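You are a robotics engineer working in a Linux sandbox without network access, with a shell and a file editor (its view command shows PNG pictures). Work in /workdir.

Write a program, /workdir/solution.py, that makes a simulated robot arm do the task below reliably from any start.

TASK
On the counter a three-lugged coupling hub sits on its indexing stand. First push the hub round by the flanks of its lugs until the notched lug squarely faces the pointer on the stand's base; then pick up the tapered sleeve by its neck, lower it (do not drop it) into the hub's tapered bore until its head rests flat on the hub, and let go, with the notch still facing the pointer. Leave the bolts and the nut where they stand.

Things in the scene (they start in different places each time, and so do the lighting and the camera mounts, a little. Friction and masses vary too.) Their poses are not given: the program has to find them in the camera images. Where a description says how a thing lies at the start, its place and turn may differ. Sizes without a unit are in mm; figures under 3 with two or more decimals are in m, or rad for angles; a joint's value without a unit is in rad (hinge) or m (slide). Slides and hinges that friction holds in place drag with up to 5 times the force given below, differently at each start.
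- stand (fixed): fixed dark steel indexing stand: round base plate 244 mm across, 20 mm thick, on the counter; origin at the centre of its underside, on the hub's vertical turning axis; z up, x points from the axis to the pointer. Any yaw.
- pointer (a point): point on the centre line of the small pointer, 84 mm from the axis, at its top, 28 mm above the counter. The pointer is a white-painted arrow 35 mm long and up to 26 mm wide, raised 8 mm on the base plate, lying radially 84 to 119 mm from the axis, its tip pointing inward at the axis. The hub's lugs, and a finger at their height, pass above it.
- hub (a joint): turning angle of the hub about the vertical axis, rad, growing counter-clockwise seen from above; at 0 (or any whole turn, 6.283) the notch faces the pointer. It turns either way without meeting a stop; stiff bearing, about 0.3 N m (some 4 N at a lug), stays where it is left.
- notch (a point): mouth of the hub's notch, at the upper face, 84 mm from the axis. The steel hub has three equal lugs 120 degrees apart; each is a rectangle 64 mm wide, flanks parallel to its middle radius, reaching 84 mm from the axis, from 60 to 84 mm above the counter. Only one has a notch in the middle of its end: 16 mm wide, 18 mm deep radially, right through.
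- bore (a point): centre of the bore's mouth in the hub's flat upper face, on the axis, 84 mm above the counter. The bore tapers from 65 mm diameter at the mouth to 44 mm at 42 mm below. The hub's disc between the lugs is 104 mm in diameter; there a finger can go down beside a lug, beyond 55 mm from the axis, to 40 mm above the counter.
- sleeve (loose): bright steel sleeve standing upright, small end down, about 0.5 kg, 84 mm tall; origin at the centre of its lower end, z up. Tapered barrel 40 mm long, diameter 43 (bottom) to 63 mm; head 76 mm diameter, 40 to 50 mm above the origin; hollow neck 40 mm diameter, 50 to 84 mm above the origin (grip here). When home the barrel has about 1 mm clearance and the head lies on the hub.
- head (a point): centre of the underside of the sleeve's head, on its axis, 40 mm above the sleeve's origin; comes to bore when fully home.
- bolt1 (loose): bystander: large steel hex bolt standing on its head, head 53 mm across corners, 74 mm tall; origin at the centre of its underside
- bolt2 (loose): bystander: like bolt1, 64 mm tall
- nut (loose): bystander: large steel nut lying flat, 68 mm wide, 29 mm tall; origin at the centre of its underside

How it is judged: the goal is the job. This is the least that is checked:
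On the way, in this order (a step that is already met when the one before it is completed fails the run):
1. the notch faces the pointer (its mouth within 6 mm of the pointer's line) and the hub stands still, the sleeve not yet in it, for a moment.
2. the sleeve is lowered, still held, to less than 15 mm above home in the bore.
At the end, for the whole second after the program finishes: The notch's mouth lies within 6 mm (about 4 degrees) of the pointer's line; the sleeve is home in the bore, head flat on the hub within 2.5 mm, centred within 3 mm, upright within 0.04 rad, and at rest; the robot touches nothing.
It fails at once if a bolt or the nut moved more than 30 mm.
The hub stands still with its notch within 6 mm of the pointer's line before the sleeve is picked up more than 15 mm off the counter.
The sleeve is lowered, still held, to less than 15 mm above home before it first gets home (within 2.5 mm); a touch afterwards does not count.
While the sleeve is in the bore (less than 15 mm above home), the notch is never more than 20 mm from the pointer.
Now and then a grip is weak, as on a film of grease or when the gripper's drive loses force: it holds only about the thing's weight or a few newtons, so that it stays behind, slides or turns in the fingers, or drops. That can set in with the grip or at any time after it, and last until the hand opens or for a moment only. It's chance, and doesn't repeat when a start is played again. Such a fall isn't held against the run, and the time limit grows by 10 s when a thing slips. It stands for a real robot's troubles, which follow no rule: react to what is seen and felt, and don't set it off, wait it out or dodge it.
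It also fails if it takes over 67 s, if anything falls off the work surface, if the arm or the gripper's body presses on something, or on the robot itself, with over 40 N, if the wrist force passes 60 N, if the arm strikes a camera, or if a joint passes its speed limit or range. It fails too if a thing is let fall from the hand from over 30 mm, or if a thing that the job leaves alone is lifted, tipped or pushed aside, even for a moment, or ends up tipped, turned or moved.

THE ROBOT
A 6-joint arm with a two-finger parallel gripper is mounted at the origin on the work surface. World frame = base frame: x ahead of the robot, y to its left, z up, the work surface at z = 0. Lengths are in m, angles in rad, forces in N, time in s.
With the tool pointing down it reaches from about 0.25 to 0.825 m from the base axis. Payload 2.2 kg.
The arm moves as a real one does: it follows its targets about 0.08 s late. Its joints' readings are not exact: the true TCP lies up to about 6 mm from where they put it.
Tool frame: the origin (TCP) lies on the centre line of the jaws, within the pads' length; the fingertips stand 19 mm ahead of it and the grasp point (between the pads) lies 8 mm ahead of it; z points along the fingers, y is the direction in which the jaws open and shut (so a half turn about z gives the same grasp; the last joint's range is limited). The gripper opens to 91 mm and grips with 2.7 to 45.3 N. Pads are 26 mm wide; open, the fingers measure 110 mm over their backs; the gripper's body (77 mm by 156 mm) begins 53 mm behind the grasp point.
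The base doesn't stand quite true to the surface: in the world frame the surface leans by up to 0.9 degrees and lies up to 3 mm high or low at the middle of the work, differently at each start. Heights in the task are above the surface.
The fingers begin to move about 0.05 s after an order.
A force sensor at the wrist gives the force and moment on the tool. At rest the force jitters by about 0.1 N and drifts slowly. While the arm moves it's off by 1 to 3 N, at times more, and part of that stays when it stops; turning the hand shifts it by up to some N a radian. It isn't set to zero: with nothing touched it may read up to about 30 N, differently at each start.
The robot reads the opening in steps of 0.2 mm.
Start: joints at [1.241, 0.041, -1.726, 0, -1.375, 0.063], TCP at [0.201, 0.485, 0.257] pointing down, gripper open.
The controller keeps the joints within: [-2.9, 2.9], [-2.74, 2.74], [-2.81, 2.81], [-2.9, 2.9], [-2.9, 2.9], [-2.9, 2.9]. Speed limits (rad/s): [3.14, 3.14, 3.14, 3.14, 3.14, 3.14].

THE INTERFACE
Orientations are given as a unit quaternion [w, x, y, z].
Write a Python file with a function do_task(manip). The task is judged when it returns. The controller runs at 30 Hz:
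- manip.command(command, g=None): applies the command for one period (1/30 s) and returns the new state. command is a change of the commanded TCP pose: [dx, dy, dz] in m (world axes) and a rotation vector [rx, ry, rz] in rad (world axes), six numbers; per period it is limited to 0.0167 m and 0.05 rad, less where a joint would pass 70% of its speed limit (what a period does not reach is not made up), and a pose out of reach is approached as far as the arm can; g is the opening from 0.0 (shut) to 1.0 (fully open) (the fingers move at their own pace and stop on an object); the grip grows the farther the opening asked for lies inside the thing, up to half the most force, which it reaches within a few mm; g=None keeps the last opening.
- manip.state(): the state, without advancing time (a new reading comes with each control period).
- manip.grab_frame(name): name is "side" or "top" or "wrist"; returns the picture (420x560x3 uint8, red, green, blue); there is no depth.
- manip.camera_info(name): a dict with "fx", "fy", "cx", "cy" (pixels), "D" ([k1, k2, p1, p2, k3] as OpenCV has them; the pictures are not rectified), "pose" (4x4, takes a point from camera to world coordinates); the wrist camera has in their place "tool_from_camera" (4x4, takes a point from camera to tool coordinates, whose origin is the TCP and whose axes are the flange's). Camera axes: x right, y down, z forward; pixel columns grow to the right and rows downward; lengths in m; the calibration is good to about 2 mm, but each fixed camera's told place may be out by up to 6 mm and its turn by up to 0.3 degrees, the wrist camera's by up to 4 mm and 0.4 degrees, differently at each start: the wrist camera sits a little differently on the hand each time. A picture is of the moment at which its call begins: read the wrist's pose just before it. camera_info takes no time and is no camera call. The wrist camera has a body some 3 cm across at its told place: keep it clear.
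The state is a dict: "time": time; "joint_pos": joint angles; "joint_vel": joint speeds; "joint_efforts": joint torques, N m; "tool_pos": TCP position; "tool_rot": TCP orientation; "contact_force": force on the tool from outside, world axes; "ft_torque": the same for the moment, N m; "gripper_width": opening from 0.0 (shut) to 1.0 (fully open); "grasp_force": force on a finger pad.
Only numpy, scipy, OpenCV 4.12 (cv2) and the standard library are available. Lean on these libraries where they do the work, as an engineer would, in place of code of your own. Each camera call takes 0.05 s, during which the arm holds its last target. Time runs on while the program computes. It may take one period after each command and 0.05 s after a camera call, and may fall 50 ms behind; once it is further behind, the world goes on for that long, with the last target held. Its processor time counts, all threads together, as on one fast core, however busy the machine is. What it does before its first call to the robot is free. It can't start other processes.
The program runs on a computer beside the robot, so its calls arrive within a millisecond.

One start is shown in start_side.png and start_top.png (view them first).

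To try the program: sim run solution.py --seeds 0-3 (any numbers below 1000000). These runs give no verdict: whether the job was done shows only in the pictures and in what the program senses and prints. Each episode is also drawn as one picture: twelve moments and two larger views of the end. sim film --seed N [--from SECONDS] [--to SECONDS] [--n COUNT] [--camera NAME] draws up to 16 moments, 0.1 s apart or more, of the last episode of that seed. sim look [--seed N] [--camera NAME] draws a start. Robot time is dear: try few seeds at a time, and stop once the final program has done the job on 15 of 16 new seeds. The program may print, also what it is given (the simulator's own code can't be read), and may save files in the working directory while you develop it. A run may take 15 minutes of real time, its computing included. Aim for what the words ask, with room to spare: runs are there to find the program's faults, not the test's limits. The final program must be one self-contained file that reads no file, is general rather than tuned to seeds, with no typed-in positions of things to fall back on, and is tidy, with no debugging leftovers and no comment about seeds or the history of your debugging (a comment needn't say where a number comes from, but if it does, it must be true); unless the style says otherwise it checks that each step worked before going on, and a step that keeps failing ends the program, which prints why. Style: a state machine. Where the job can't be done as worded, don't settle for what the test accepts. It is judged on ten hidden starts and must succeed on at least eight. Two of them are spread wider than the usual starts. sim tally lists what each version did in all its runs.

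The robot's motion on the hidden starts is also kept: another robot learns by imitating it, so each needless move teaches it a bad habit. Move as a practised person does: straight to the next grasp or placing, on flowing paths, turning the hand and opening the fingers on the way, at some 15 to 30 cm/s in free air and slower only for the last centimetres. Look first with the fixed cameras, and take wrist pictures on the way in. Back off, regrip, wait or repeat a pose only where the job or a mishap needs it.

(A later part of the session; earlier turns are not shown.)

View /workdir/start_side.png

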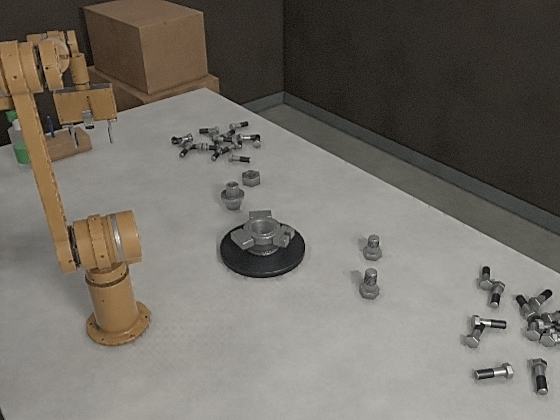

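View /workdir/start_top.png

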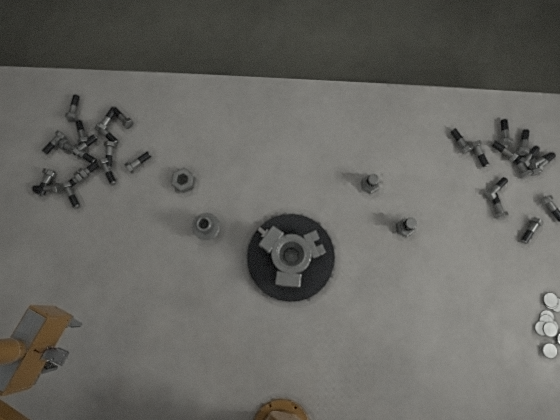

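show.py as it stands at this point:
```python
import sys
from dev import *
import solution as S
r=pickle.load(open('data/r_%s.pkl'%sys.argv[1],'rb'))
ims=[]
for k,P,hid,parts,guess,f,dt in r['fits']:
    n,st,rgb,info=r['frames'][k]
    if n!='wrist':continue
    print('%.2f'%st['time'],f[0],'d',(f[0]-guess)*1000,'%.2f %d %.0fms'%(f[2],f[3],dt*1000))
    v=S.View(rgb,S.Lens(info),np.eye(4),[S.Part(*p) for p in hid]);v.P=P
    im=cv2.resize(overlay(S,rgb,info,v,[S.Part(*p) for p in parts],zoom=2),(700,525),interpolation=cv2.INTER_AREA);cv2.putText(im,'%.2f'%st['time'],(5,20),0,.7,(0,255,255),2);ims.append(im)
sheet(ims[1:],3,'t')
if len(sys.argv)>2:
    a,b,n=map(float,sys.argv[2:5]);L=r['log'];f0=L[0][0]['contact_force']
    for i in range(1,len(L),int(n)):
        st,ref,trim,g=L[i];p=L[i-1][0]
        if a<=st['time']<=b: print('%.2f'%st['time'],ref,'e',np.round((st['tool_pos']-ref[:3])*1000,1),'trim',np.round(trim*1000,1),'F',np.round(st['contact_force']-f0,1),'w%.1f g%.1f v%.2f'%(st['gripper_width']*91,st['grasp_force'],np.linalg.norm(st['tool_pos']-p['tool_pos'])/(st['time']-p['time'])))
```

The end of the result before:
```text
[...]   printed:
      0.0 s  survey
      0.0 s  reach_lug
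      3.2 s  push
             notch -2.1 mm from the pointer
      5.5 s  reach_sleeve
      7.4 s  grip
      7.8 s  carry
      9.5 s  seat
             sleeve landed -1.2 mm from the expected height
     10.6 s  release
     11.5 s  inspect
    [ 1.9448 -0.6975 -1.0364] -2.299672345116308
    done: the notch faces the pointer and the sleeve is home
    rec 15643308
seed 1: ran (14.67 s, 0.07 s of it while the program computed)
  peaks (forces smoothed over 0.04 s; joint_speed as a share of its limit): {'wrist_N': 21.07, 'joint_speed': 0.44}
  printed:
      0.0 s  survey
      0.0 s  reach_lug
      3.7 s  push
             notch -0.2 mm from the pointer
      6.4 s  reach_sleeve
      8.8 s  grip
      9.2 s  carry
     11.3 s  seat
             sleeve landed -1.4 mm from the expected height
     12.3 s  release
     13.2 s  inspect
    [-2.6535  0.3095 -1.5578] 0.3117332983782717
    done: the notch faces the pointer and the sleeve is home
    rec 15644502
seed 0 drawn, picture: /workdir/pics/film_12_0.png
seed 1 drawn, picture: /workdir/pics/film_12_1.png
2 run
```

```bash
cd /workdir; python3 show.py 15643308 0 20 2
```

View /workdir/pics/t.png

View /workdir/pics/film_12_0.png

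```text
0.17 [-0.0011  0.0005 -0.002 ] d [-1.066   0.4785 -1.9867] 0.83 129 33ms
2.16 [ 0.6135  0.0193  0.0004  1.4471  3.2578  0.0037 -0.0013] d [ 0.176   0.7474  2.4277 -0.7276  3.2789  0.0753 -3.491 ] 0.63 131 36ms
2.48 [ 0.6128  0.0185  0.0001  2.768   3.2584  0.0077 -0.0025] d [  -0.714    -0.7493   -0.3347 1320.9539    0.6355    4.051    -1.2516] 0.78 204 35ms
4.53 [ 0.6121  0.0165  0.0007  3.1187  3.2567  0.007  -0.0027] d [ -0.727   -2.0698   0.6693 350.673   -1.7394  -0.7287  -0.1914] 0.58 90 39ms
4.91 [ 0.6124  0.0163  0.0002  3.25    3.2552  0.0044 -0.0013] d [  0.3373  -0.1818  -0.5187 131.2608  -1.4628  -2.6272   1.4494] 0.54 88 36ms
5.46 [ 0.6128  0.0161 -0.0001  3.2777  3.2531  0.0037 -0.0003] d [ 0.3416 -0.1789 -0.3555 27.7319 -2.1584 -0.613   0.9288] 0.73 118 36ms
6.44 [ 0.669  -0.1624 -0.0002] d [ 3.3269 -3.1754 -0.2493] 0.73 81 47ms
6.72 [ 0.6684 -0.1624 -0.0009] d [-0.6022 -0.0129 -0.6844] 0.72 97 33ms
8.91 [ 0.6323 -0.0496  0.1104] d [-0.5687 -0.5319 -2.7125] 0.72 59 27ms
8.91 [ 0.6124  0.0153 -0.0007  3.286   3.2558  0.004  -0.006 ] d [-0.4051 -0.8387 -0.5597  8.3165  2.6736  0.2604 -5.6625] 0.76 183 43ms
11.46 [0.6154 0.0148 0.0429] d [ 3.0311 -0.4496 -0.4098] 0.63 90 31ms
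11.46 [ 0.6134  0.0155 -0.0001  3.2854  3.258   0.006  -0.0057] d [ 1.0863  0.2479  0.6266 -0.6497  2.2182  1.9695  0.2829] 0.74 175 39ms
0.29 [0.2019 0.4832 0.2565 1.1755] e [-1.1  1.5  0.2] trim [ 0.  -0.1 -0.   0.4 -0.2 -0.1] F [ 0.1 -0.3 -0.1] w90.5 g0.0 v0.00
0.36 [0.2049 0.4791 0.256  1.1688] e [-3.6  5.2  1.1] trim [ 0.2 -0.2 -0.   0.7 -0.3 -0.3] F [-0.7  1.2  0.6] w85.8 g0.0 v0.02
0.42 [0.2101 0.4721 0.2552 1.1573] e [-6.   8.8  1.9] trim [ 0.2 -0.4 -0.2  0.9 -0.4 -0.4] F [-1.2  0.5  0.9] w79.1 g0.0 v0.08
0.49 [0.2173 0.4623 0.2541 1.1413] e [-8.2 11.7  2.1] trim [ 0.2 -0.6 -0.4  0.6 -0.4 -0.4] F [-0.   1.   0.5] w71.8 g0.0 v0.15
0.56 [0.2266 0.4497 0.2526 1.1206] e [-10.2  14.1   2.1] trim [ 0.2 -0.6 -0.6  0.3 -0.3 -0.3] F [-1.   1.7 -1.2] w64.5 g0.0 v0.20
0.62 [0.2374 0.435  0.2509 1.0965] e [-11.9  16.1   2.2] trim [ 0.  -0.5 -0.7  0.  -0.2  0. ] F [-1.3  0.9 -0.8] w57.0 g0.0 v0.25
0.69 [0.2483 0.4202 0.2492 1.0722] e [-12.4  16.6   2.2] trim [-0.2 -0.2 -0.7 -0.1 -0.2  0.4] F [-1.1  0.7 -0.2] w49.8 g0.0 v0.27
0.76 [0.2592 0.4054 0.2475 1.0479] e [-12.4  16.7   2.3] trim [-0.4  0.1 -0.8 -0.3 -0.2  0.8] F [-2.3 -1.8  1.4] w42.3 g0.0 v0.28
0.82 [0.2702 0.3906 0.2458 1.0235] e [-12.5  16.9   2.3] trim [-0.5  0.4 -0.8 -0.4 -0.1  1.2] F [-0.8 -0.8  0.2] w35.0 g0.0 v0.28
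0.89 [0.2811 0.3758 0.244  0.9992] e [-12.6  17.1   2.3] trim [-0.7  0.6 -0.9 -0.6 -0.1  1.6] F [-0.1 -1.2 -1.6] w27.6 g0.0 v0.27
0.96 [0.292  0.361  0.2423 0.9749] e [-12.7  17.2   2.3] trim [-0.8  0.7 -0.9 -0.7 -0.   1.9] F [-0.6 -1.3 -0.5] w20.3 g0.0 v0.27
1.02 [0.303  0.3462 0.2406 0.9506] e [-12.8  17.4   2.2] trim [-0.9  0.8 -1.  -0.8  0.   2.2] F [ 3.   0.9 -0. ] w12.8 g0.0 v0.27
1.09 [0.3139 0.3313 0.2389 0.9262] e [-12.9  17.5   2.2] trim [-1.   0.9 -1.  -0.9  0.1  2.4] F [ 0.6 -0.2 -0. ] w5.5 g0.0 v0.27
1.16 [0.3248 0.3165 0.2372 0.9019] e [-13.   17.6   2.2] trim [-1.   1.  -1.1 -1.   0.1  2.5] F [ 1.7  0.1 -0.1] w1.4 g0.0 v0.28
1.23 [0.3357 0.3017 0.2355 0.8776] e [-13.1  17.7   2.1] trim [-1.   1.  -1.1 -1.1  0.1  2.6] F [ 1.6 -0.1 -0.3] w0.5 g0.0 v0.28
1.29 [0.3467 0.2869 0.2338 0.8533] e [-13.1  17.7   2.1] trim [-1.   1.  -1.1 -1.2  0.1  2.7] F [-0.2 -1.1 -0.2] w0.5 g0.0 v0.28
1.36 [0.3576 0.2721 0.232  0.829 ] e [-13.1  17.8   2.1] trim [-1.   1.1 -1.1 -1.2  0.2  2.7] F [ 1.3  2.1 -1.5] w0.5 g0.0 v0.28
1.43 [0.3685 0.2573 0.2303 0.8046] e [-13.2  17.8   2.1] trim [-1.   1.1 -1.1 -1.3  0.2  2.8] F [ 1.7 -1.1 -2.1] w0.5 g0.0 v0.28
1.49 [0.3794 0.2424 0.2286 0.7803] e [-13.2  17.8   2.5] trim [-1.   1.1 -1.1 -1.4  0.2  2.8] F [2.2 0.4 0.1] w0.5 g0.0 v0.28
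1.56 [0.3904 0.2276 0.2269 0.756 ] e [-13.2  17.8   3.8] trim [-1.   1.1 -1.3 -1.7  0.5  2.9] F [0.5 0.2 0.7] w0.5 g0.0 v0.28
1.62 [0.4013 0.2128 0.2252 0.7317] e [-13.5  17.6   4. ] trim [-0.9  1.  -1.8 -2.3  1.4  2.9] F [2.1 0.6 1.8] w0.5 g0.0 v0.28
1.69 [0.4122 0.198  0.2235 0.7073] e [-14.5  17.    2.4] trim [-0.8  1.1 -2.2 -2.9  2.2  3. ] F [ 2.  -1.4 -0.6] w0.5 g0.0 v0.28
1.76 [0.4231 0.1832 0.2218 0.683 ] e [-16.2  16.2  -0.3] trim [-0.4  1.4 -2.1 -3.   2.2  3.1] F [ 1.3 -0.2 -1.8] w0.5 g0.0 v0.28
1.82 [0.4341 0.1684 0.22   0.6587] e [-16.8  16.   -1.6] trim [ 0.4  1.8 -1.4 -2.4  1.3  3.1] F [ 1.9 -0.7 -0.2] w0.5 g0.0 v0.28
1.89 [0.445  0.1535 0.2183 0.6344] e [-16.3  16.5  -1.1] trim [ 1.3  2.2 -0.6 -1.6  0.3  3.2] F [ 3.7 -0.9  0.2] w0.5 g0.0 v0.28
1.96 [0.4559 0.1387 0.2164 0.61  ] e [-15.4  17.1   0.1] trim [ 2.   2.4  0.2 -1.  -0.6  3.3] F [ 3.6 -2.5 -0.3] w0.5 g0.0 v0.28
2.02 [0.4668 0.124  0.2136 0.5857] e [-14.5  17.4   1.9] trim [ 2.5  2.6  0.6 -0.7 -1.6  3.3] F [ 3.5 -0.9 -0.6] w0.5 g0.0 v0.28
2.09 [0.4775 0.1095 0.2097 0.5614] e [-13.8  17.6   3.7] trim [ 2.8  2.6  0.9 -0.4 -2.2  3.4] F [ 2.6 -1.   0. ] w0.5 g0.0 v0.28
2.16 [0.488  0.0952 0.2046 0.5371] e [-13.2  17.5   5.6] trim [ 3.   2.5  1.1 -0.4 -2.6  3.4] F [ 1.5 -1.2 -0.5] w0.5 g0.0 v0.28
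2.27 [0.4983 0.0817 0.1986 0.5125] e [-10.2  13.1   5.2] trim [ 3.4  2.1  1.  -0.3 -2.8  3. ] F [ 2.6 -0.1  0.7] w0.5 g0.0 v0.14
2.34 [0.5075 0.0695 0.1909 0.4891] e [-10.7  15.1   8.9] trim [ 3.7  1.7  1.  -0.3 -3.1  2.5] F [ 3.1 -0.1  0.5] w0.5 g0.0 v0.23
2.41 [0.5153 0.0591 0.1813 0.4673] e [-8.8 13.6 11.6] trim [ 3.6  1.6  0.9 -0.4 -2.8  2.5] F [ 4.  -1.8  0.1] w0.5 g0.0 v0.25
2.48 [0.5215 0.0508 0.1699 0.4467] e [-6.9 11.  13.6] trim [ 3.4  1.4  0.9 -0.5 -2.2  2.6] F [ 2.3 -1.5  0.2] w0.5 g0.0 v0.25
2.59 [0.5257 0.0441 0.157  0.4306] e [-4.   6.5 11.4] trim [ 3.5  1.1  0.6 -0.6 -2.2  2.2] F [ 1.4 -1.8  0.5] w0.5 g0.0 v0.12
2.66 [0.5283 0.0396 0.1425 0.4155] e [-1.2  6.4 17.3] trim [ 3.5  0.8  0.5 -0.6 -2.3  1.4] F [ 3.  -1.9  0.2] w0.5 g0.0 v0.18
2.73 [0.5294 0.0377 0.1277 0.4095] e [ 3.7  4.3 21.2] trim [ 2.8  0.6  0.3 -0.8 -1.3  0.9] F [ 4.6 -1.4 -0.9] w0.5 g0.0 v0.20
2.79 [0.5294 0.0374 0.1161 0.4099] e [ 6.3  2.2 19.6] trim [ 1.8  0.2 -0.6 -1.2 -0.4  0.1] F [ 4.3 -1.9 -1. ] w0.5 g0.0 v0.21
2.86 [0.5294 0.0373 0.1077 0.4103] e [ 5.4  1.2 14.9] trim [ 0.9 -0.2 -1.6 -1.6  0.6 -0.7] F [ 3.2 -2.8 -0.2] w0.5 g0.0 v0.19
2.92 [0.5294 0.0373 0.0997 0.4105] e [ 4.   0.9 12.1] trim [-0.1 -0.4 -2.5 -2.   1.5 -1.1] F [ 4.3 -2.3 -0.4] w0.5 g0.0 v0.15
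2.99 [0.5294 0.0373 0.0918 0.4106] e [ 2.7  0.8 10.5] trim [-0.9 -0.7 -3.  -2.2  2.5 -1.2] F [ 2.9 -3.3  0.2] w0.5 g0.0 v0.14
3.06 [0.5294 0.0373 0.0841 0.4106] e [1.2 0.6 9. ] trim [-1.5 -0.8 -3.2 -2.4  3.5 -1.2] F [ 3.5 -1.9  1. ] w0.5 g0.0 v0.14
3.12 [0.5294 0.0373 0.0789 0.4106] e [-0.1  0.4  5.5] trim [-1.7 -1.  -3.  -2.6  4.3 -1. ] F [ 3.1 -1.7 -0.8] w0.5 g0.0 v0.13
3.19 [0.5294 0.0373 0.0771 0.4106] e [-1.2 -0.   1. ] trim [-1.6 -1.  -2.7 -2.6  4.4 -0.9] F [ 2.8 -2.6 -0.4] w0.5 g0.0 v0.08
3.26 [0.5297 0.0358 0.0771 0.4174] e [-1.9  1.1 -1.6] trim [-1.3 -1.  -2.3 -2.3  3.8 -0.8] F [ 3.2 -1.6 -0.4] w0.5 g0.0 v0.03
3.33 [0.5306 0.032  0.0771 0.4342] e [-2.6  3.4 -2. ] trim [-0.9 -0.9 -1.8 -1.9  2.9 -0.7] F [ 3.6 -2.3 -0.3] w0.5 g0.0 v0.03
3.39 [0.5316 0.0267 0.0771 0.4659] e [-3.4  5.2 -2.2] trim [-0.5 -0.7 -1.3 -1.5  2.1 -1.3] F [ 2.4 -1.9  0.3] w0.5 g0.0 v0.06
3.46 [0.5322 0.0211 0.0771 0.5131] e [-3.9  6.5 -2.5] trim [ 0.1 -0.4 -0.8 -1.2  1.1 -2.3] F [-0.5 10.3  5.6] w0.5 g5.8 v0.06
3.52 [0.5323 0.0157 0.0771 0.5759] e [-4.3  7.5 -2.7] trim [ 0.9 -0.5 -0.2 -1.   0.2 -3.2] F [-8.5  9.2 11.5] w0.5 g7.8 v0.07
3.59 [0.5328 0.0095 0.0771 0.6543] e [-5.   8.7 -2.7] trim [ 1.9 -0.8  0.5 -0.9 -0.8 -4.2] F [-10.    9.5  11.4] w0.5 g7.7 v0.08
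3.66 [0.5338 0.0028 0.0771 0.7376] e [-5.9  9.  -2.7] trim [ 2.8 -1.1  1.1 -0.8 -1.7 -5.1] F [-12.3   7.7   8.6] w0.5 g7.9 v0.10
3.73 [ 0.5354 -0.0037  0.0771  0.821 ] e [-6.6  8.5 -2.7] trim [ 3.8 -1.3  1.8 -0.7 -2.7 -6.1] F [-14.6   6.7   9. ] w0.5 g8.0 v0.11
3.79 [ 0.5375 -0.0101  0.0771  0.9043] e [-7.3  7.6 -2.8] trim [ 4.7 -1.4  2.4 -0.5 -3.7 -7.1] F [-14.9   4.5   8.1] w0.5 g8.2 v0.11
3.86 [ 0.5402 -0.0162  0.0771  0.9876] e [-7.9  6.8 -2.8] trim [ 5.7 -1.4  3.1 -0.4 -4.6 -8. ] F [-16.    4.    6.5] w0.5 g8.3 v0.11
3.92 [ 0.5433 -0.0221  0.0771  1.071 ] e [-8.4  6.  -2.8] trim [ 6.7 -1.2  3.8 -0.2 -5.6 -8.6] F [-18.6   2.5   4.9] w0.5 g8.5 v0.11
3.99 [ 0.5469 -0.0278  0.0771  1.1543] e [-9.   5.2 -2.8] trim [ 7.6 -0.9  4.4 -0.1 -6.5 -8.8] F [-19.9   1.1   5.3] w0.5 g8.8 v0.11
4.06 [ 0.551  -0.0331  0.0771  1.2376] e [-9.5  4.5 -2.8] trim [ 8.6 -0.5  5.1  0.1 -7.5 -8.6] F [-20.9  -3.1   4.9] w0.5 g9.1 v0.11
4.12 [ 0.5555 -0.0381  0.0771  1.321 ] e [-9.9  3.7 -2.8] trim [ 9.5 -0.   5.8  0.2 -8.5 -8. ] F [-22.6  -7.4   1.5] w0.5 g9.4 v0.11
4.19 [ 0.5604 -0.0426  0.0771  1.4043] e [-10.2   2.8  -2.8] trim [10.5  0.6  6.5  0.4 -9.4 -7.2] F [-22.9 -10.2   0.8] w0.5 g9.8 v0.11
4.26 [ 0.5657 -0.0468  0.0771  1.4876] e [-10.2   1.8  -2.8] trim [ 11.5   1.3   7.2   0.6 -10.4  -6.3] F [-23.5 -12.3  -1.3] w0.5 g9.8 v0.11
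4.33 [ 0.5713 -0.0505  0.0771  1.571 ] e [-10.1   0.8  -2.8] trim [ 12.4   2.1   7.9   1.  -11.3  -5.4] F [-24.9 -13.3  -4. ] w0.5 g10.1 v0.11
4.39 [ 0.5772 -0.0537  0.0771  1.6543] e [-10.   -0.1  -2.8] trim [ 13.2   3.    8.5   1.7 -12.3  -4.5] F [-24.9 -15.5  -7.7] w0.5 g10.4 v0.11
4.46 [ 0.5833 -0.0564  0.0771  1.7376] e [-9.7 -0.9 -2.8] trim [ 13.9   3.9   9.2   2.5 -13.3  -3.8] F [-22.2 -17.9 -10.4] w0.5 g10.6 v0.11
4.53 [ 0.5897 -0.0586  0.0771  1.821 ] e [-9.3 -1.5 -2.6] trim [ 14.4   4.9   9.9   3.5 -14.2  -3.1] F [-22.  -19.4 -12.4] w0.5 g10.9 v0.11
4.64 [ 0.5955 -0.0623  0.0777  1.9043] e [-6.4 -0.7 -3.2] trim [ 14.9   5.8  10.5   4.4 -15.2  -2.3] F [-20.2 -15.5 -16.3] w0.5 g9.9 v0.05
4.71 [ 0.6017 -0.0634  0.0777  1.9836] e [-7.8 -0.6 -2.5] trim [ 15.2   6.5  11.2   5.2 -16.1  -1.7] F [-19.8 -15.4 -14.5] w0.5 g8.9 v0.09
4.78 [ 0.6068 -0.0639  0.0777  2.0463] e [-5.7 -0.8 -1.4] trim [ 15.2   6.9  11.7   6.1 -17.1  -2.4] F [-19.6 -16.  -15.4] w0.5 g9.2 v0.11
4.84 [ 0.6107 -0.0641  0.0777  2.0952] e [-3.8 -0.9 -0.8] trim [ 15.    7.3  12.    7.  -18.1  -2.2] F [-18.5 -14.9 -15.6] w0.5 g9.1 v0.08
4.91 [ 0.6138 -0.064   0.0777  2.1333] e [-2.5 -1.  -0.5] trim [ 14.7   7.5  12.2   7.8 -19.   -1.5] F [-17.1 -15.5 -15.7] w0.5 g9.1 v0.06
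5.03 [ 0.6163 -0.0642  0.0772  2.1609] e [-1.  -0.7  0.3] trim [ 14.5   7.8  12.3   8.5 -20.   -0.6] F [-17.9 -14.9 -15.2] w0.5 g9.0 v0.02
5.09 [ 0.6181 -0.064   0.0772  2.1824] e [-1.  -0.8  0.2] trim [ 14.2   7.9  12.3   8.9 -20.9   0.3] F [-18.1 -14.4 -15.7] w0.5 g8.8 v0.03
5.16 [ 0.6194 -0.0639  0.0772  2.1992] e [-0.7 -0.8  0.2] trim [ 14.    8.1  12.2   9.2 -21.9   0.7] F [-18.3 -15.1 -16.1] w0.5 g8.6 v0.02
5.22 [ 0.6205 -0.0638  0.0772  2.2123] e [-0.6 -0.8  0.2] trim [ 13.8   8.2  12.2   9.4 -22.9   1.4] F [-16.6 -15.  -15. ] w0.5 g8.5 v0.02
5.29 [ 0.6213 -0.0638  0.0772  2.2225] e [-0.7 -0.8  0.2] trim [ 13.6   8.4  12.1   9.5 -23.8   2.1] F [-16.7 -14.7 -15.3] w0.5 g8.4 v0.01
5.36 [ 0.6219 -0.0637  0.0772  2.2302] e [-0.7 -0.8  0.2] trim [ 13.6   8.6  12.1   9.6 -24.8   2.9] F [-16.7 -14.1 -15.1] w0.5 g8.2 v0.01
5.42 [ 0.6219 -0.0637  0.0772  2.2302] e [-0.4 -0.8  0.2] trim [ 13.6   8.8  12.    9.6 -25.    3.6] F [-16.3 -14.3 -15.6] w0.5 g8.1 v0.00
5.54 [ 0.6214 -0.0641  0.0779  2.2302] e [ 0.2 -0.4 -0.5] trim [ 13.7   9.   12.    9.5 -25.    4.6] F [-15.9 -14.5 -15.8] w0.5 g7.9 v0.00
5.61 [ 0.6197 -0.0654  0.08    2.2302] e [ 1.9  0.9 -2.5] trim [ 13.7   9.1  12.    9.5 -25.    5.2] F [-15.7 -14.3 -15.3] w0.5 g7.8 v0.00
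5.67 [ 0.6169 -0.0676  0.0858  2.2302] e [ 4.8  3.1 -7.5] trim [ 13.6   9.2  12.1   9.5 -25.    5.5] F [-15.4 -11.6 -14.9] w0.5 g7.2 v0.02
5.74 [ 0.6156 -0.0686  0.095   2.2302] e [  6.2   4.4 -10.7] trim [ 13.1   8.9  12.3   9.2 -25.    5.2] F [-11.5  -8.   -8.4] w0.5 g4.4 v0.11
5.81 [ 0.6156 -0.0686  0.1077  2.2302] e [  6.1   4.9 -13.4] trim [ 12.1   8.1  12.3   8.3 -24.9   4.9] F [-6.  -3.4 -2.5] w0.5 g1.2 v0.16
5.88 [ 0.6156 -0.0686  0.1238  2.2302] e [  6.3   5.2 -15.7] trim [ 11.2   7.1  11.8   7.4 -24.    4.4] F [-4.3 -2.6  0.1] w0.5 g0.0 v0.22
5.94 [ 0.6164 -0.0701  0.1418  2.2302] e [  6.1   6.7 -16.8] trim [ 10.2   6.2  11.    6.4 -23.1   3.8] F [-3.3 -1.3  0.6] w0.5 g0.0 v0.26
6.01 [ 0.6185 -0.0738  0.1566  2.2302] e [  4.9   9.2 -14.1] trim [  9.3   5.2  10.    5.5 -22.1   3.1] F [-4.6 -0.3  1.4] w2.8 g0.0 v0.26
6.08 [ 0.6215 -0.0794  0.1679  2.2302] e [  3.6  11.2 -10.1] trim [  8.3   4.3   9.    4.5 -21.2   2.3] F [-4.9 -0.1  1.1] w9.0 g0.0 v0.23
6.14 [ 0.6256 -0.0867  0.1762  2.2302] e [ 2.  12.7 -6.9] trim [  7.3   3.3   8.1   3.5 -20.2   1.5] F [-5.5 -0.9  0.8] w16.0 g0.0 v0.19
6.21 [ 0.6306 -0.0959  0.1817  2.2302] e [ 0.1 14.1 -2.7] trim [  6.4   2.4   7.3   2.6 -19.2   0.9] F [-6.1 -2.   1. ] w23.4 g0.0 v0.20
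6.28 [ 0.6369 -0.1073  0.1846  2.2302] e [-1.8 15.8  1.2] trim [  5.4   1.6   6.3   1.6 -18.3   0.5] F [-6.3 -1.4  0.7] w30.7 g0.0 v0.19
6.34 [ 0.6443 -0.1206  0.1846  2.2302] e [-3.9 17.6  4.1] trim [  4.5   1.1   5.3   0.7 -17.3   0.3] F [-5.8 -1.8  1.2] w38.0 g0.0 v0.20
6.41 [ 0.6507 -0.1322  0.1816  2.2302] e [-4.  15.6  6.5] trim [  3.5   0.6   4.4  -0.2 -16.4   0.2] F [-5.  -1.8  0.4] w45.4 g0.0 v0.23
6.53 [ 0.6563 -0.1419  0.176   2.2302] e [-2.   6.5  5.1] trim [  2.6   0.3   3.6  -0.8 -15.4   0.3] F [-5.4 -3.6 -0.7] w58.3 g0.0 v0.17
6.59 [ 0.6615 -0.1503  0.1675  2.2302] e [-4.7  9.5 10. ] trim [  2.5  -0.    3.2  -1.  -14.4   0.9] F [-5.5 -1.7 -0.2] w64.0 g0.0 v0.12
6.66 [ 0.6654 -0.1566  0.1562  2.2302] e [-4.7  8.4 14.8] trim [  2.3  -0.1   2.9  -1.3 -13.5   1. ] F [-3.  -1.7  0.8] w65.5 g0.0 v0.17
6.72 [ 0.6678 -0.1606  0.1413  2.2302] e [-2.6  5.7 18.8] trim [  2.2  -0.3   2.5  -1.7 -12.5   0.9] F [-3.6 -2.4  1.6] w65.9 g0.0 v0.21
6.84 [ 0.6685 -0.1621  0.1266  2.2302] e [ 0.1  1.4 14.7] trim [  2.2  -0.4   1.9  -2.1 -11.6   1.1] F [-4.6 -2.1  0.9] w66.1 g0.0 v0.11
6.91 [ 0.6685 -0.1624  0.1152  2.2302] e [ 4.2 -0.  18.2] trim [  1.8  -0.4   1.1  -2.1 -10.6   1.1] F [-5.  -1.3  1.8] w66.1 g0.0 v0.14
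6.97 [ 0.6685 -0.1624  0.1073  2.2302] e [ 5.1 -0.4 15. ] trim [ 0.8 -0.3  0.2 -1.7 -9.6  1. ] F [-4.1 -1.8  0.7] w66.1 g0.0 v0.17
7.04 [ 0.6684 -0.1624  0.1007  2.2302] e [ 3.1 -0.1 10.6] trim [-0.1 -0.2 -0.8 -1.3 -8.7  0.7] F [-4.8 -2.3  0.3] w66.1 g0.0 v0.16
7.11 [ 0.6684 -0.1624  0.0941  2.2302] e [1.3 0.2 8.4] trim [-0.7 -0.2 -1.2 -1.  -7.7  0.4] F [-5.1 -1.   0.4] w66.1 g0.0 v0.13
7.17 [ 0.6684 -0.1624  0.0875  2.2302] e [0.2 0.3 7.6] trim [-1.  -0.3 -1.3 -0.9 -6.8  0.1] F [-5.3 -1.1  0.5] w66.1 g0.0 v0.11
7.24 [ 0.6684 -0.1624  0.081   2.2302] e [-0.2  0.2  7.4] trim [-1.  -0.3 -1.2 -0.8 -5.8 -0.1] F [-4.4 -1.2 -0.8] w66.1 g0.0 v0.10
7.31 [ 0.6684 -0.1624  0.076   2.2302] e [-0.3  0.1  5.9] trim [-0.9 -0.4 -1.1 -0.8 -4.8 -0.3] F [-4.4 -1.5 -0. ] w66.1 g0.0 v0.10
7.38 [ 0.6684 -0.1624  0.0741  2.2302] e [-0.7  0.1  2.3] trim [-0.8 -0.4 -1.  -0.8 -3.9 -0.5] F [-4.3 -1.5 -0.5] w66.1 g0.0 v0.07
7.44 [ 0.6684 -0.1624  0.0741  2.2302] e [-1.   0.1 -0.4] trim [-0.6 -0.4 -0.9 -0.9 -3.1 -0.6] F [-4.8 -1.3 -0.6] w65.5 g0.0 v0.03
7.51 [ 0.6684 -0.1624  0.0741  2.2302] e [-1.1  0.1 -1.1] trim [-0.4 -0.4 -0.7 -1.2 -2.8 -0.7] F [-4.6 -1.5 -0.2] w60.7 g0.0 v0.01
7.58 [ 0.6684 -0.1624  0.0741  2.2302] e [-1.1  0.1 -1.2] trim [-0.1 -0.5 -0.4 -1.4 -2.6 -0.8] F [-4.4 -1.6  0.1] w54.1 g0.0 v0.00
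7.64 [ 0.6684 -0.1624  0.0741  2.2302] e [-1.1  0.1 -1.2] trim [ 0.1 -0.5 -0.1 -1.6 -2.4 -1. ] F [-4.4 -1.5 -0. ] w46.8 g0.0 v0.00
7.71 [ 0.6684 -0.1624  0.0741  2.2302] e [-1.1 -0.1 -1.1] trim [ 0.4 -0.5  0.2 -1.8 -2.2 -1. ] F [-4.9 -3.  -0.6] w39.9 g23.2 v0.00
7.78 [ 0.6684 -0.1624  0.0741  2.2302] e [-1.1 -0.3 -1.1] trim [ 0.7 -0.5  0.4 -1.7 -2.1 -1. ] F [-5.1 -0.7  3.2] w39.9 g22.6 v0.00
7.84 [ 0.6684 -0.1624  0.075   2.2302] e [-1.1 -0.3 -2. ] trim [ 1.  -0.4  0.7 -1.6 -2.1 -0.9] F [-4.9 -1.  -0.2] w39.9 g22.6 v0.00
7.91 [ 0.6684 -0.1624  0.0781  2.2302] e [-1.2 -0.3 -4.9] trim [ 1.2 -0.4  1.  -1.6 -2.3 -0.7] F [-4.3 -1.1 -6.1] w39.9 g22.7 v0.01
7.97 [ 0.6684 -0.1624  0.0852  2.2302] e [ -1.9  -0.1 -10.7] trim [ 1.6 -0.3  1.4 -1.6 -3.  -0.4] F [-5.2 -1.7 -6.5] w39.9 g22.7 v0.02
8.04 [ 0.6684 -0.1624  0.0958  2.2302] e [ -2.3  -0.  -17. ] trim [ 2.  -0.3  2.2 -1.9 -4.  -0.1] F [-5.1 -1.2 -8.3] w39.9 g22.7 v0.09
8.11 [ 0.6684 -0.1624  0.1099  2.2302] e [ -1.7  -0.2 -20.3] trim [ 2.6 -0.3  3.2 -2.4 -5.   0.1] F [-5.3 -1.7 -6.7] w39.9 g22.7 v0.19
8.18 [ 0.6684 -0.1624  0.1273  2.2302] e [ -0.1  -0.5 -21.4] trim [ 2.9 -0.2  3.9 -2.8 -5.9  0.4] F [-5.8 -0.6 -6.4] w39.9 g22.7 v0.26
8.24 [ 0.6683 -0.1621  0.1429  2.2302] e [  1.3  -1.1 -18.3] trim [ 2.8 -0.1  4.  -2.9 -6.9  0.7] F [-4.3 -1.4 -4.9] w39.9 g22.7 v0.28
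8.31 [ 0.6674 -0.1592  0.1553  2.2302] e [  3.   -4.1 -13.2] trim [ 2.5  0.1  3.7 -2.9 -7.3  0.9] F [-4.4 -2.7 -4.8] w39.9 g22.7 v0.25
8.38 [ 0.6656 -0.1536  0.1655  2.2302] e [ 4.1 -8.1 -9.7] trim [ 2.   0.4  3.1 -2.7 -6.6  1.5] F [-4.7 -4.2 -4.7] w39.9 g22.7 v0.19
8.44 [ 0.6629 -0.1452  0.1736  2.2302] e [  4.9 -11.3  -6.9] trim [ 1.5  0.8  2.4 -2.4 -5.7  2.5] F [-6.6 -3.3 -6.5] w39.9 g22.7 v0.19
8.51 [ 0.6592 -0.1335  0.1799  2.2302] e [  8.4 -14.5  -2. ] trim [ 1.   1.2  1.6 -2.1 -4.7  3.4] F [-4.1 -1.  -4.5] w39.9 g22.7 v0.21
8.57 [ 0.6543 -0.1183  0.184   2.2302] e [ 10.2 -17.4   1.4] trim [ 0.   1.4  0.6 -1.5 -3.8  3.9] F [-3.5 -3.2 -6. ] w39.9 g22.7 v0.23
8.64 [ 0.6487 -0.1006  0.1857  2.2302] e [ 10.  -19.4   3.2] trim [-0.9  1.2 -0.3 -1.  -2.8  4.1] F [-3.9 -5.  -5.6] w39.9 g22.7 v0.27
8.71 [ 0.6431 -0.0829  0.1858  2.2302] e [  7.9 -19.4   4.1] trim [-1.6  0.8 -1.3 -0.5 -1.8  3.9] F [-4.4 -3.5 -3.5] w39.9 g22.7 v0.30
8.78 [ 0.6374 -0.0652  0.1858  2.2302] e [  5.8 -19.2   3.3] trim [-1.7  0.4 -2.3 -0.4 -1.1  3.5] F [-2.7 -1.7 -5.7] w39.9 g22.7 v0.29
8.84 [ 0.6318 -0.0474  0.1858  2.2302] e [  5.5 -19.4   2.2] trim [-1.5 -0.1 -3.  -0.3 -1.1  2.8] F [-5.6 -1.4 -6.9] w39.9 g22.7 v0.28
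8.91 [ 0.6261 -0.0297  0.1855  2.2302] e [  5.7 -19.7   1.6] trim [-1.2 -0.6 -3.4 -0.2 -1.2  2.2] F [-5.  -2.8 -5.4] w39.9 g22.7 v0.27
9.03 [ 0.621  -0.0134  0.1844  2.2302] e [  4.1 -13.9   1.6] trim [-1.1 -0.5 -3.7 -0.2 -1.5  1.4] F [-4.5 -4.2 -4.3] w39.9 g22.7 v0.13
9.09 [ 0.617  -0.0008  0.1816  2.2302] e [  5.  -15.    2.8] trim [-1.1 -0.4 -3.8 -0.1 -1.2  0.7] F [-5.3 -3.4 -4.4] w39.9 g22.7 v0.20
9.16 [0.6143 0.0077 0.1772 2.2302] e [  3.5 -10.8   4.5] trim [-1.1 -0.5 -3.7  0.  -0.8  0.6] F [-4.7 -0.6 -4.8] w39.9 g22.7 v0.20
9.22 [0.6128 0.0123 0.1727 2.2302] e [ 1.9 -5.8  4.7] trim [-1.1 -0.5 -3.6  0.  -0.5  0.3] F [-5.5 -0.6 -6.4] w39.9 g22.7 v0.15
9.29 [0.6121 0.0146 0.1681 2.2302] e [ 0.5 -2.8  4.2] trim [-1.1 -0.6 -3.3  0.1 -0.2 -0.3] F [-4.6 -1.  -7.1] w39.9 g22.7 v0.10
9.36 [0.6118 0.0155 0.1629 2.2302] e [-0.2 -1.3  5.7] trim [-0.9 -0.6 -3.1  0.1 -0.  -0.8] F [-4.7 -0.6 -6. ] w39.9 g22.7 v0.06
9.43 [0.6118 0.0155 0.1576 2.2302] e [ 0.  -0.7  7.4] trim [-0.8 -0.6 -3.1  0.1  0.7 -1.1] F [-4.8 -1.2 -4.2] w39.9 g22.7 v0.06
9.49 [0.6118 0.0155 0.1523 2.2302] e [ 0.3 -0.7  7.5] trim [-0.9 -0.4 -3.3  0.1  1.6 -1.1] F [-5.3 -1.4 -4.8] w39.9 g22.7 v0.09
9.56 [0.6118 0.0155 0.1479 2.2302] e [ 0.1 -0.7  5.3] trim [-0.9 -0.2 -3.5  0.1  2.5 -1. ] F [-4.1 -1.8 -6. ] w39.9 g22.7 v0.10
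9.62 [0.6118 0.0155 0.1439 2.2302] e [-0.5 -0.8  3.2] trim [-0.9 -0.1 -3.4  0.2  2.8 -0.8] F [-3.4 -1.7 -5.5] w39.9 g22.7 v0.09
9.69 [0.6118 0.0155 0.1399 2.2302] e [-0.7 -0.6  2.3] trim [-0.8  0.1 -3.   0.3  2.4 -0.6] F [-4.4 -1.8 -6. ] w39.9 g22.7 v0.07
9.76 [0.6118 0.0155 0.1359 2.2302] e [-0.6 -0.4  2.4] trim [-0.6  0.3 -2.4  0.2  1.7 -0.3] F [-4.3 -1.6 -5.7] w39.9 g22.7 v0.06
9.82 [0.6118 0.0155 0.132  2.2302] e [-0.3 -0.2  2.8] trim [-0.5  0.3 -1.8 -0.   1.   0. ] F [-4.1 -1.5 -5.7] w39.9 g22.7 v0.05
9.89 [0.6118 0.0155 0.129  2.2302] e [-0.2  0.1  2.5] trim [-0.4  0.4 -1.4 -0.3  0.5  0.3] F [-5.4 -1.7 -5.9] w39.9 g22.7 v0.05
9.96 [0.6118 0.0155 0.1268 2.2302] e [-0.3  0.4  1.9] trim [-0.4  0.3 -1.2 -0.5  0.2  0.5] F [-5.2 -1.7 -6.2] w39.9 g22.7 v0.04
10.03 [0.6118 0.0155 0.1251 2.2302] e [-0.3  0.6  1.4] trim [-0.3  0.3 -1.1 -0.6 -0.   0.5] F [-5.  -0.9 -6.8] w39.9 g22.7 v0.03
10.09 [0.6118 0.0155 0.1238 2.2302] e [-0.2  0.6  1.1] trim [-0.3  0.3 -1.1 -0.6 -0.   0.5] F [-4.5 -1.4 -5.6] w39.9 g22.7 v0.02
10.16 [0.6118 0.0155 0.1228 2.2302] e [-0.2  0.7  0.9] trim [-0.3  0.3 -1.1 -0.6 -0.   0.5] F [-4.7 -1.  -6. ] w39.9 g22.7 v0.02
10.22 [0.6118 0.0155 0.1218 2.2302] e [-0.1  0.7  0.9] trim [-0.3  0.3 -1.1 -0.6 -0.   0.5] F [-5.2 -1.3 -5.5] w39.9 g22.7 v0.01
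10.29 [0.6118 0.0155 0.1208 2.2302] e [-0.1  0.7  0.9] trim [-0.3  0.3 -1.1 -0.6 -0.   0.5] F [-4.4 -2.1 -5.4] w39.9 g22.7 v0.01
10.36 [0.6118 0.0155 0.1198 2.2302] e [0.1 0.7 1. ] trim [-0.3  0.3 -1.1 -0.6 -0.   0.5] F [-4.2 -2.2 -5.3] w39.9 g22.7 v0.01
10.43 [0.6118 0.0155 0.1188 2.2302] e [0.2 0.8 1.1] trim [-0.3  0.3 -1.1 -0.6 -0.   0.5] F [-3.6 -1.7 -5.1] w39.9 g22.7 v0.01
10.49 [0.6118 0.0155 0.1178 2.2302] e [0.4 0.8 1.2] trim [-0.3  0.3 -1.1 -0.6 -0.   0.5] F [-3.3 -2.  -5.1] w39.9 g22.7 v0.01
10.56 [0.6118 0.0155 0.1168 2.2302] e [0.7 0.7 2. ] trim [-0.3  0.3 -1.1 -0.6 -0.   0.5] F [-4.7 -3.1  2. ] w39.9 g22.6 v0.00
10.62 [0.6118 0.0155 0.1163 2.2302] e [0.7 0.7 2.4] trim [-0.3  0.3 -1.1 -0.6 -0.   0.5] F [-6.4 -2.8  6.1] w39.9 g22.6 v0.00
10.69 [0.6118 0.0155 0.1163 2.2302] e [0.9 0.8 2. ] trim [-0.3  0.3 -1.1 -0.6 -0.   0.5] F [-4.1 -1.5  0.3] w42.1 g0.0 v0.01
10.76 [0.6118 0.0155 0.1163 2.2302] e [0.8 0.6 1.4] trim [-0.3  0.3 -1.1 -0.6 -0.   0.5] F [-6.8 -5.8  9. ] w48.4 g4.5 v0.01
10.82 [0.6118 0.0155 0.1163 2.2302] e [0.5 0.4 1.4] trim [-0.3  0.3 -1.1 -0.6 -0.   0.5] F [-14.   -8.5  11.9] w55.3 g5.8 v0.00
10.89 [0.6118 0.0155 0.1181 2.2302] e [ 0.6  0.3 -0.4] trim [-0.5  0.2 -1.4 -0.7  0.3  0.4] F [-13.6  -8.   12.6] w62.2 g6.0 v0.00
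10.96 [0.6118 0.0155 0.1229 2.2302] e [ 0.2  0.1 -5.2] trim [-0.6  0.1 -1.7 -0.8  0.6  0.3] F [-10.8  -9.6  11.5] w65.0 g5.8 v0.01
11.03 [0.6118 0.0155 0.1312 2.2302] e [ -0.6   0.5 -13.1] trim [-0.6  0.1 -1.5 -0.7  0.5  0.3] F [-4.3 -0.7 -0.8] w65.7 g0.0 v0.02
11.09 [0.6118 0.0155 0.1429 2.2302] e [ -4.    0.2 -21.1] trim [-0.3  0.  -0.6 -0.6 -0.3  0.2] F [-4.9 -2.6 -2. ] w65.9 g0.0 v0.09
11.16 [0.6118 0.0155 0.1576 2.2302] e [ -5.2   0.1 -25.1] trim [ 0.7 -0.   0.4 -0.3 -1.2  0.1] F [-6.3 -0.6 -1.7] w66.1 g0.0 v0.19
11.22 [0.6118 0.0155 0.1709 2.2302] e [ -3.5   0.2 -22.6] trim [ 1.6 -0.1  1.3 -0.  -2.2 -0. ] F [-4.8 -1.1  0.1] w66.1 g0.0 v0.25
11.29 [0.6118 0.0155 0.1809 2.2302] e [ -1.4   0.4 -16.9] trim [ 2.3 -0.1  2.3  0.2 -3.2 -0.1] F [-5.5 -2.5  0.8] w66.1 g0.0 v0.23
11.36 [0.6118 0.0155 0.1875 2.2302] e [  0.1   0.5 -11. ] trim [ 2.5 -0.2  3.2  0.4 -4.1 -0.2] F [-4.9 -2.6  0.6] w66.1 g0.0 v0.17
11.43 [0.6118 0.0155 0.1903 2.2302] e [ 0.9  0.6 -4.8] trim [ 2.5 -0.4  3.7  0.5 -5.  -0.3] F [-4.6 -3.1 -1.3] w66.1 g0.0 v0.13
```

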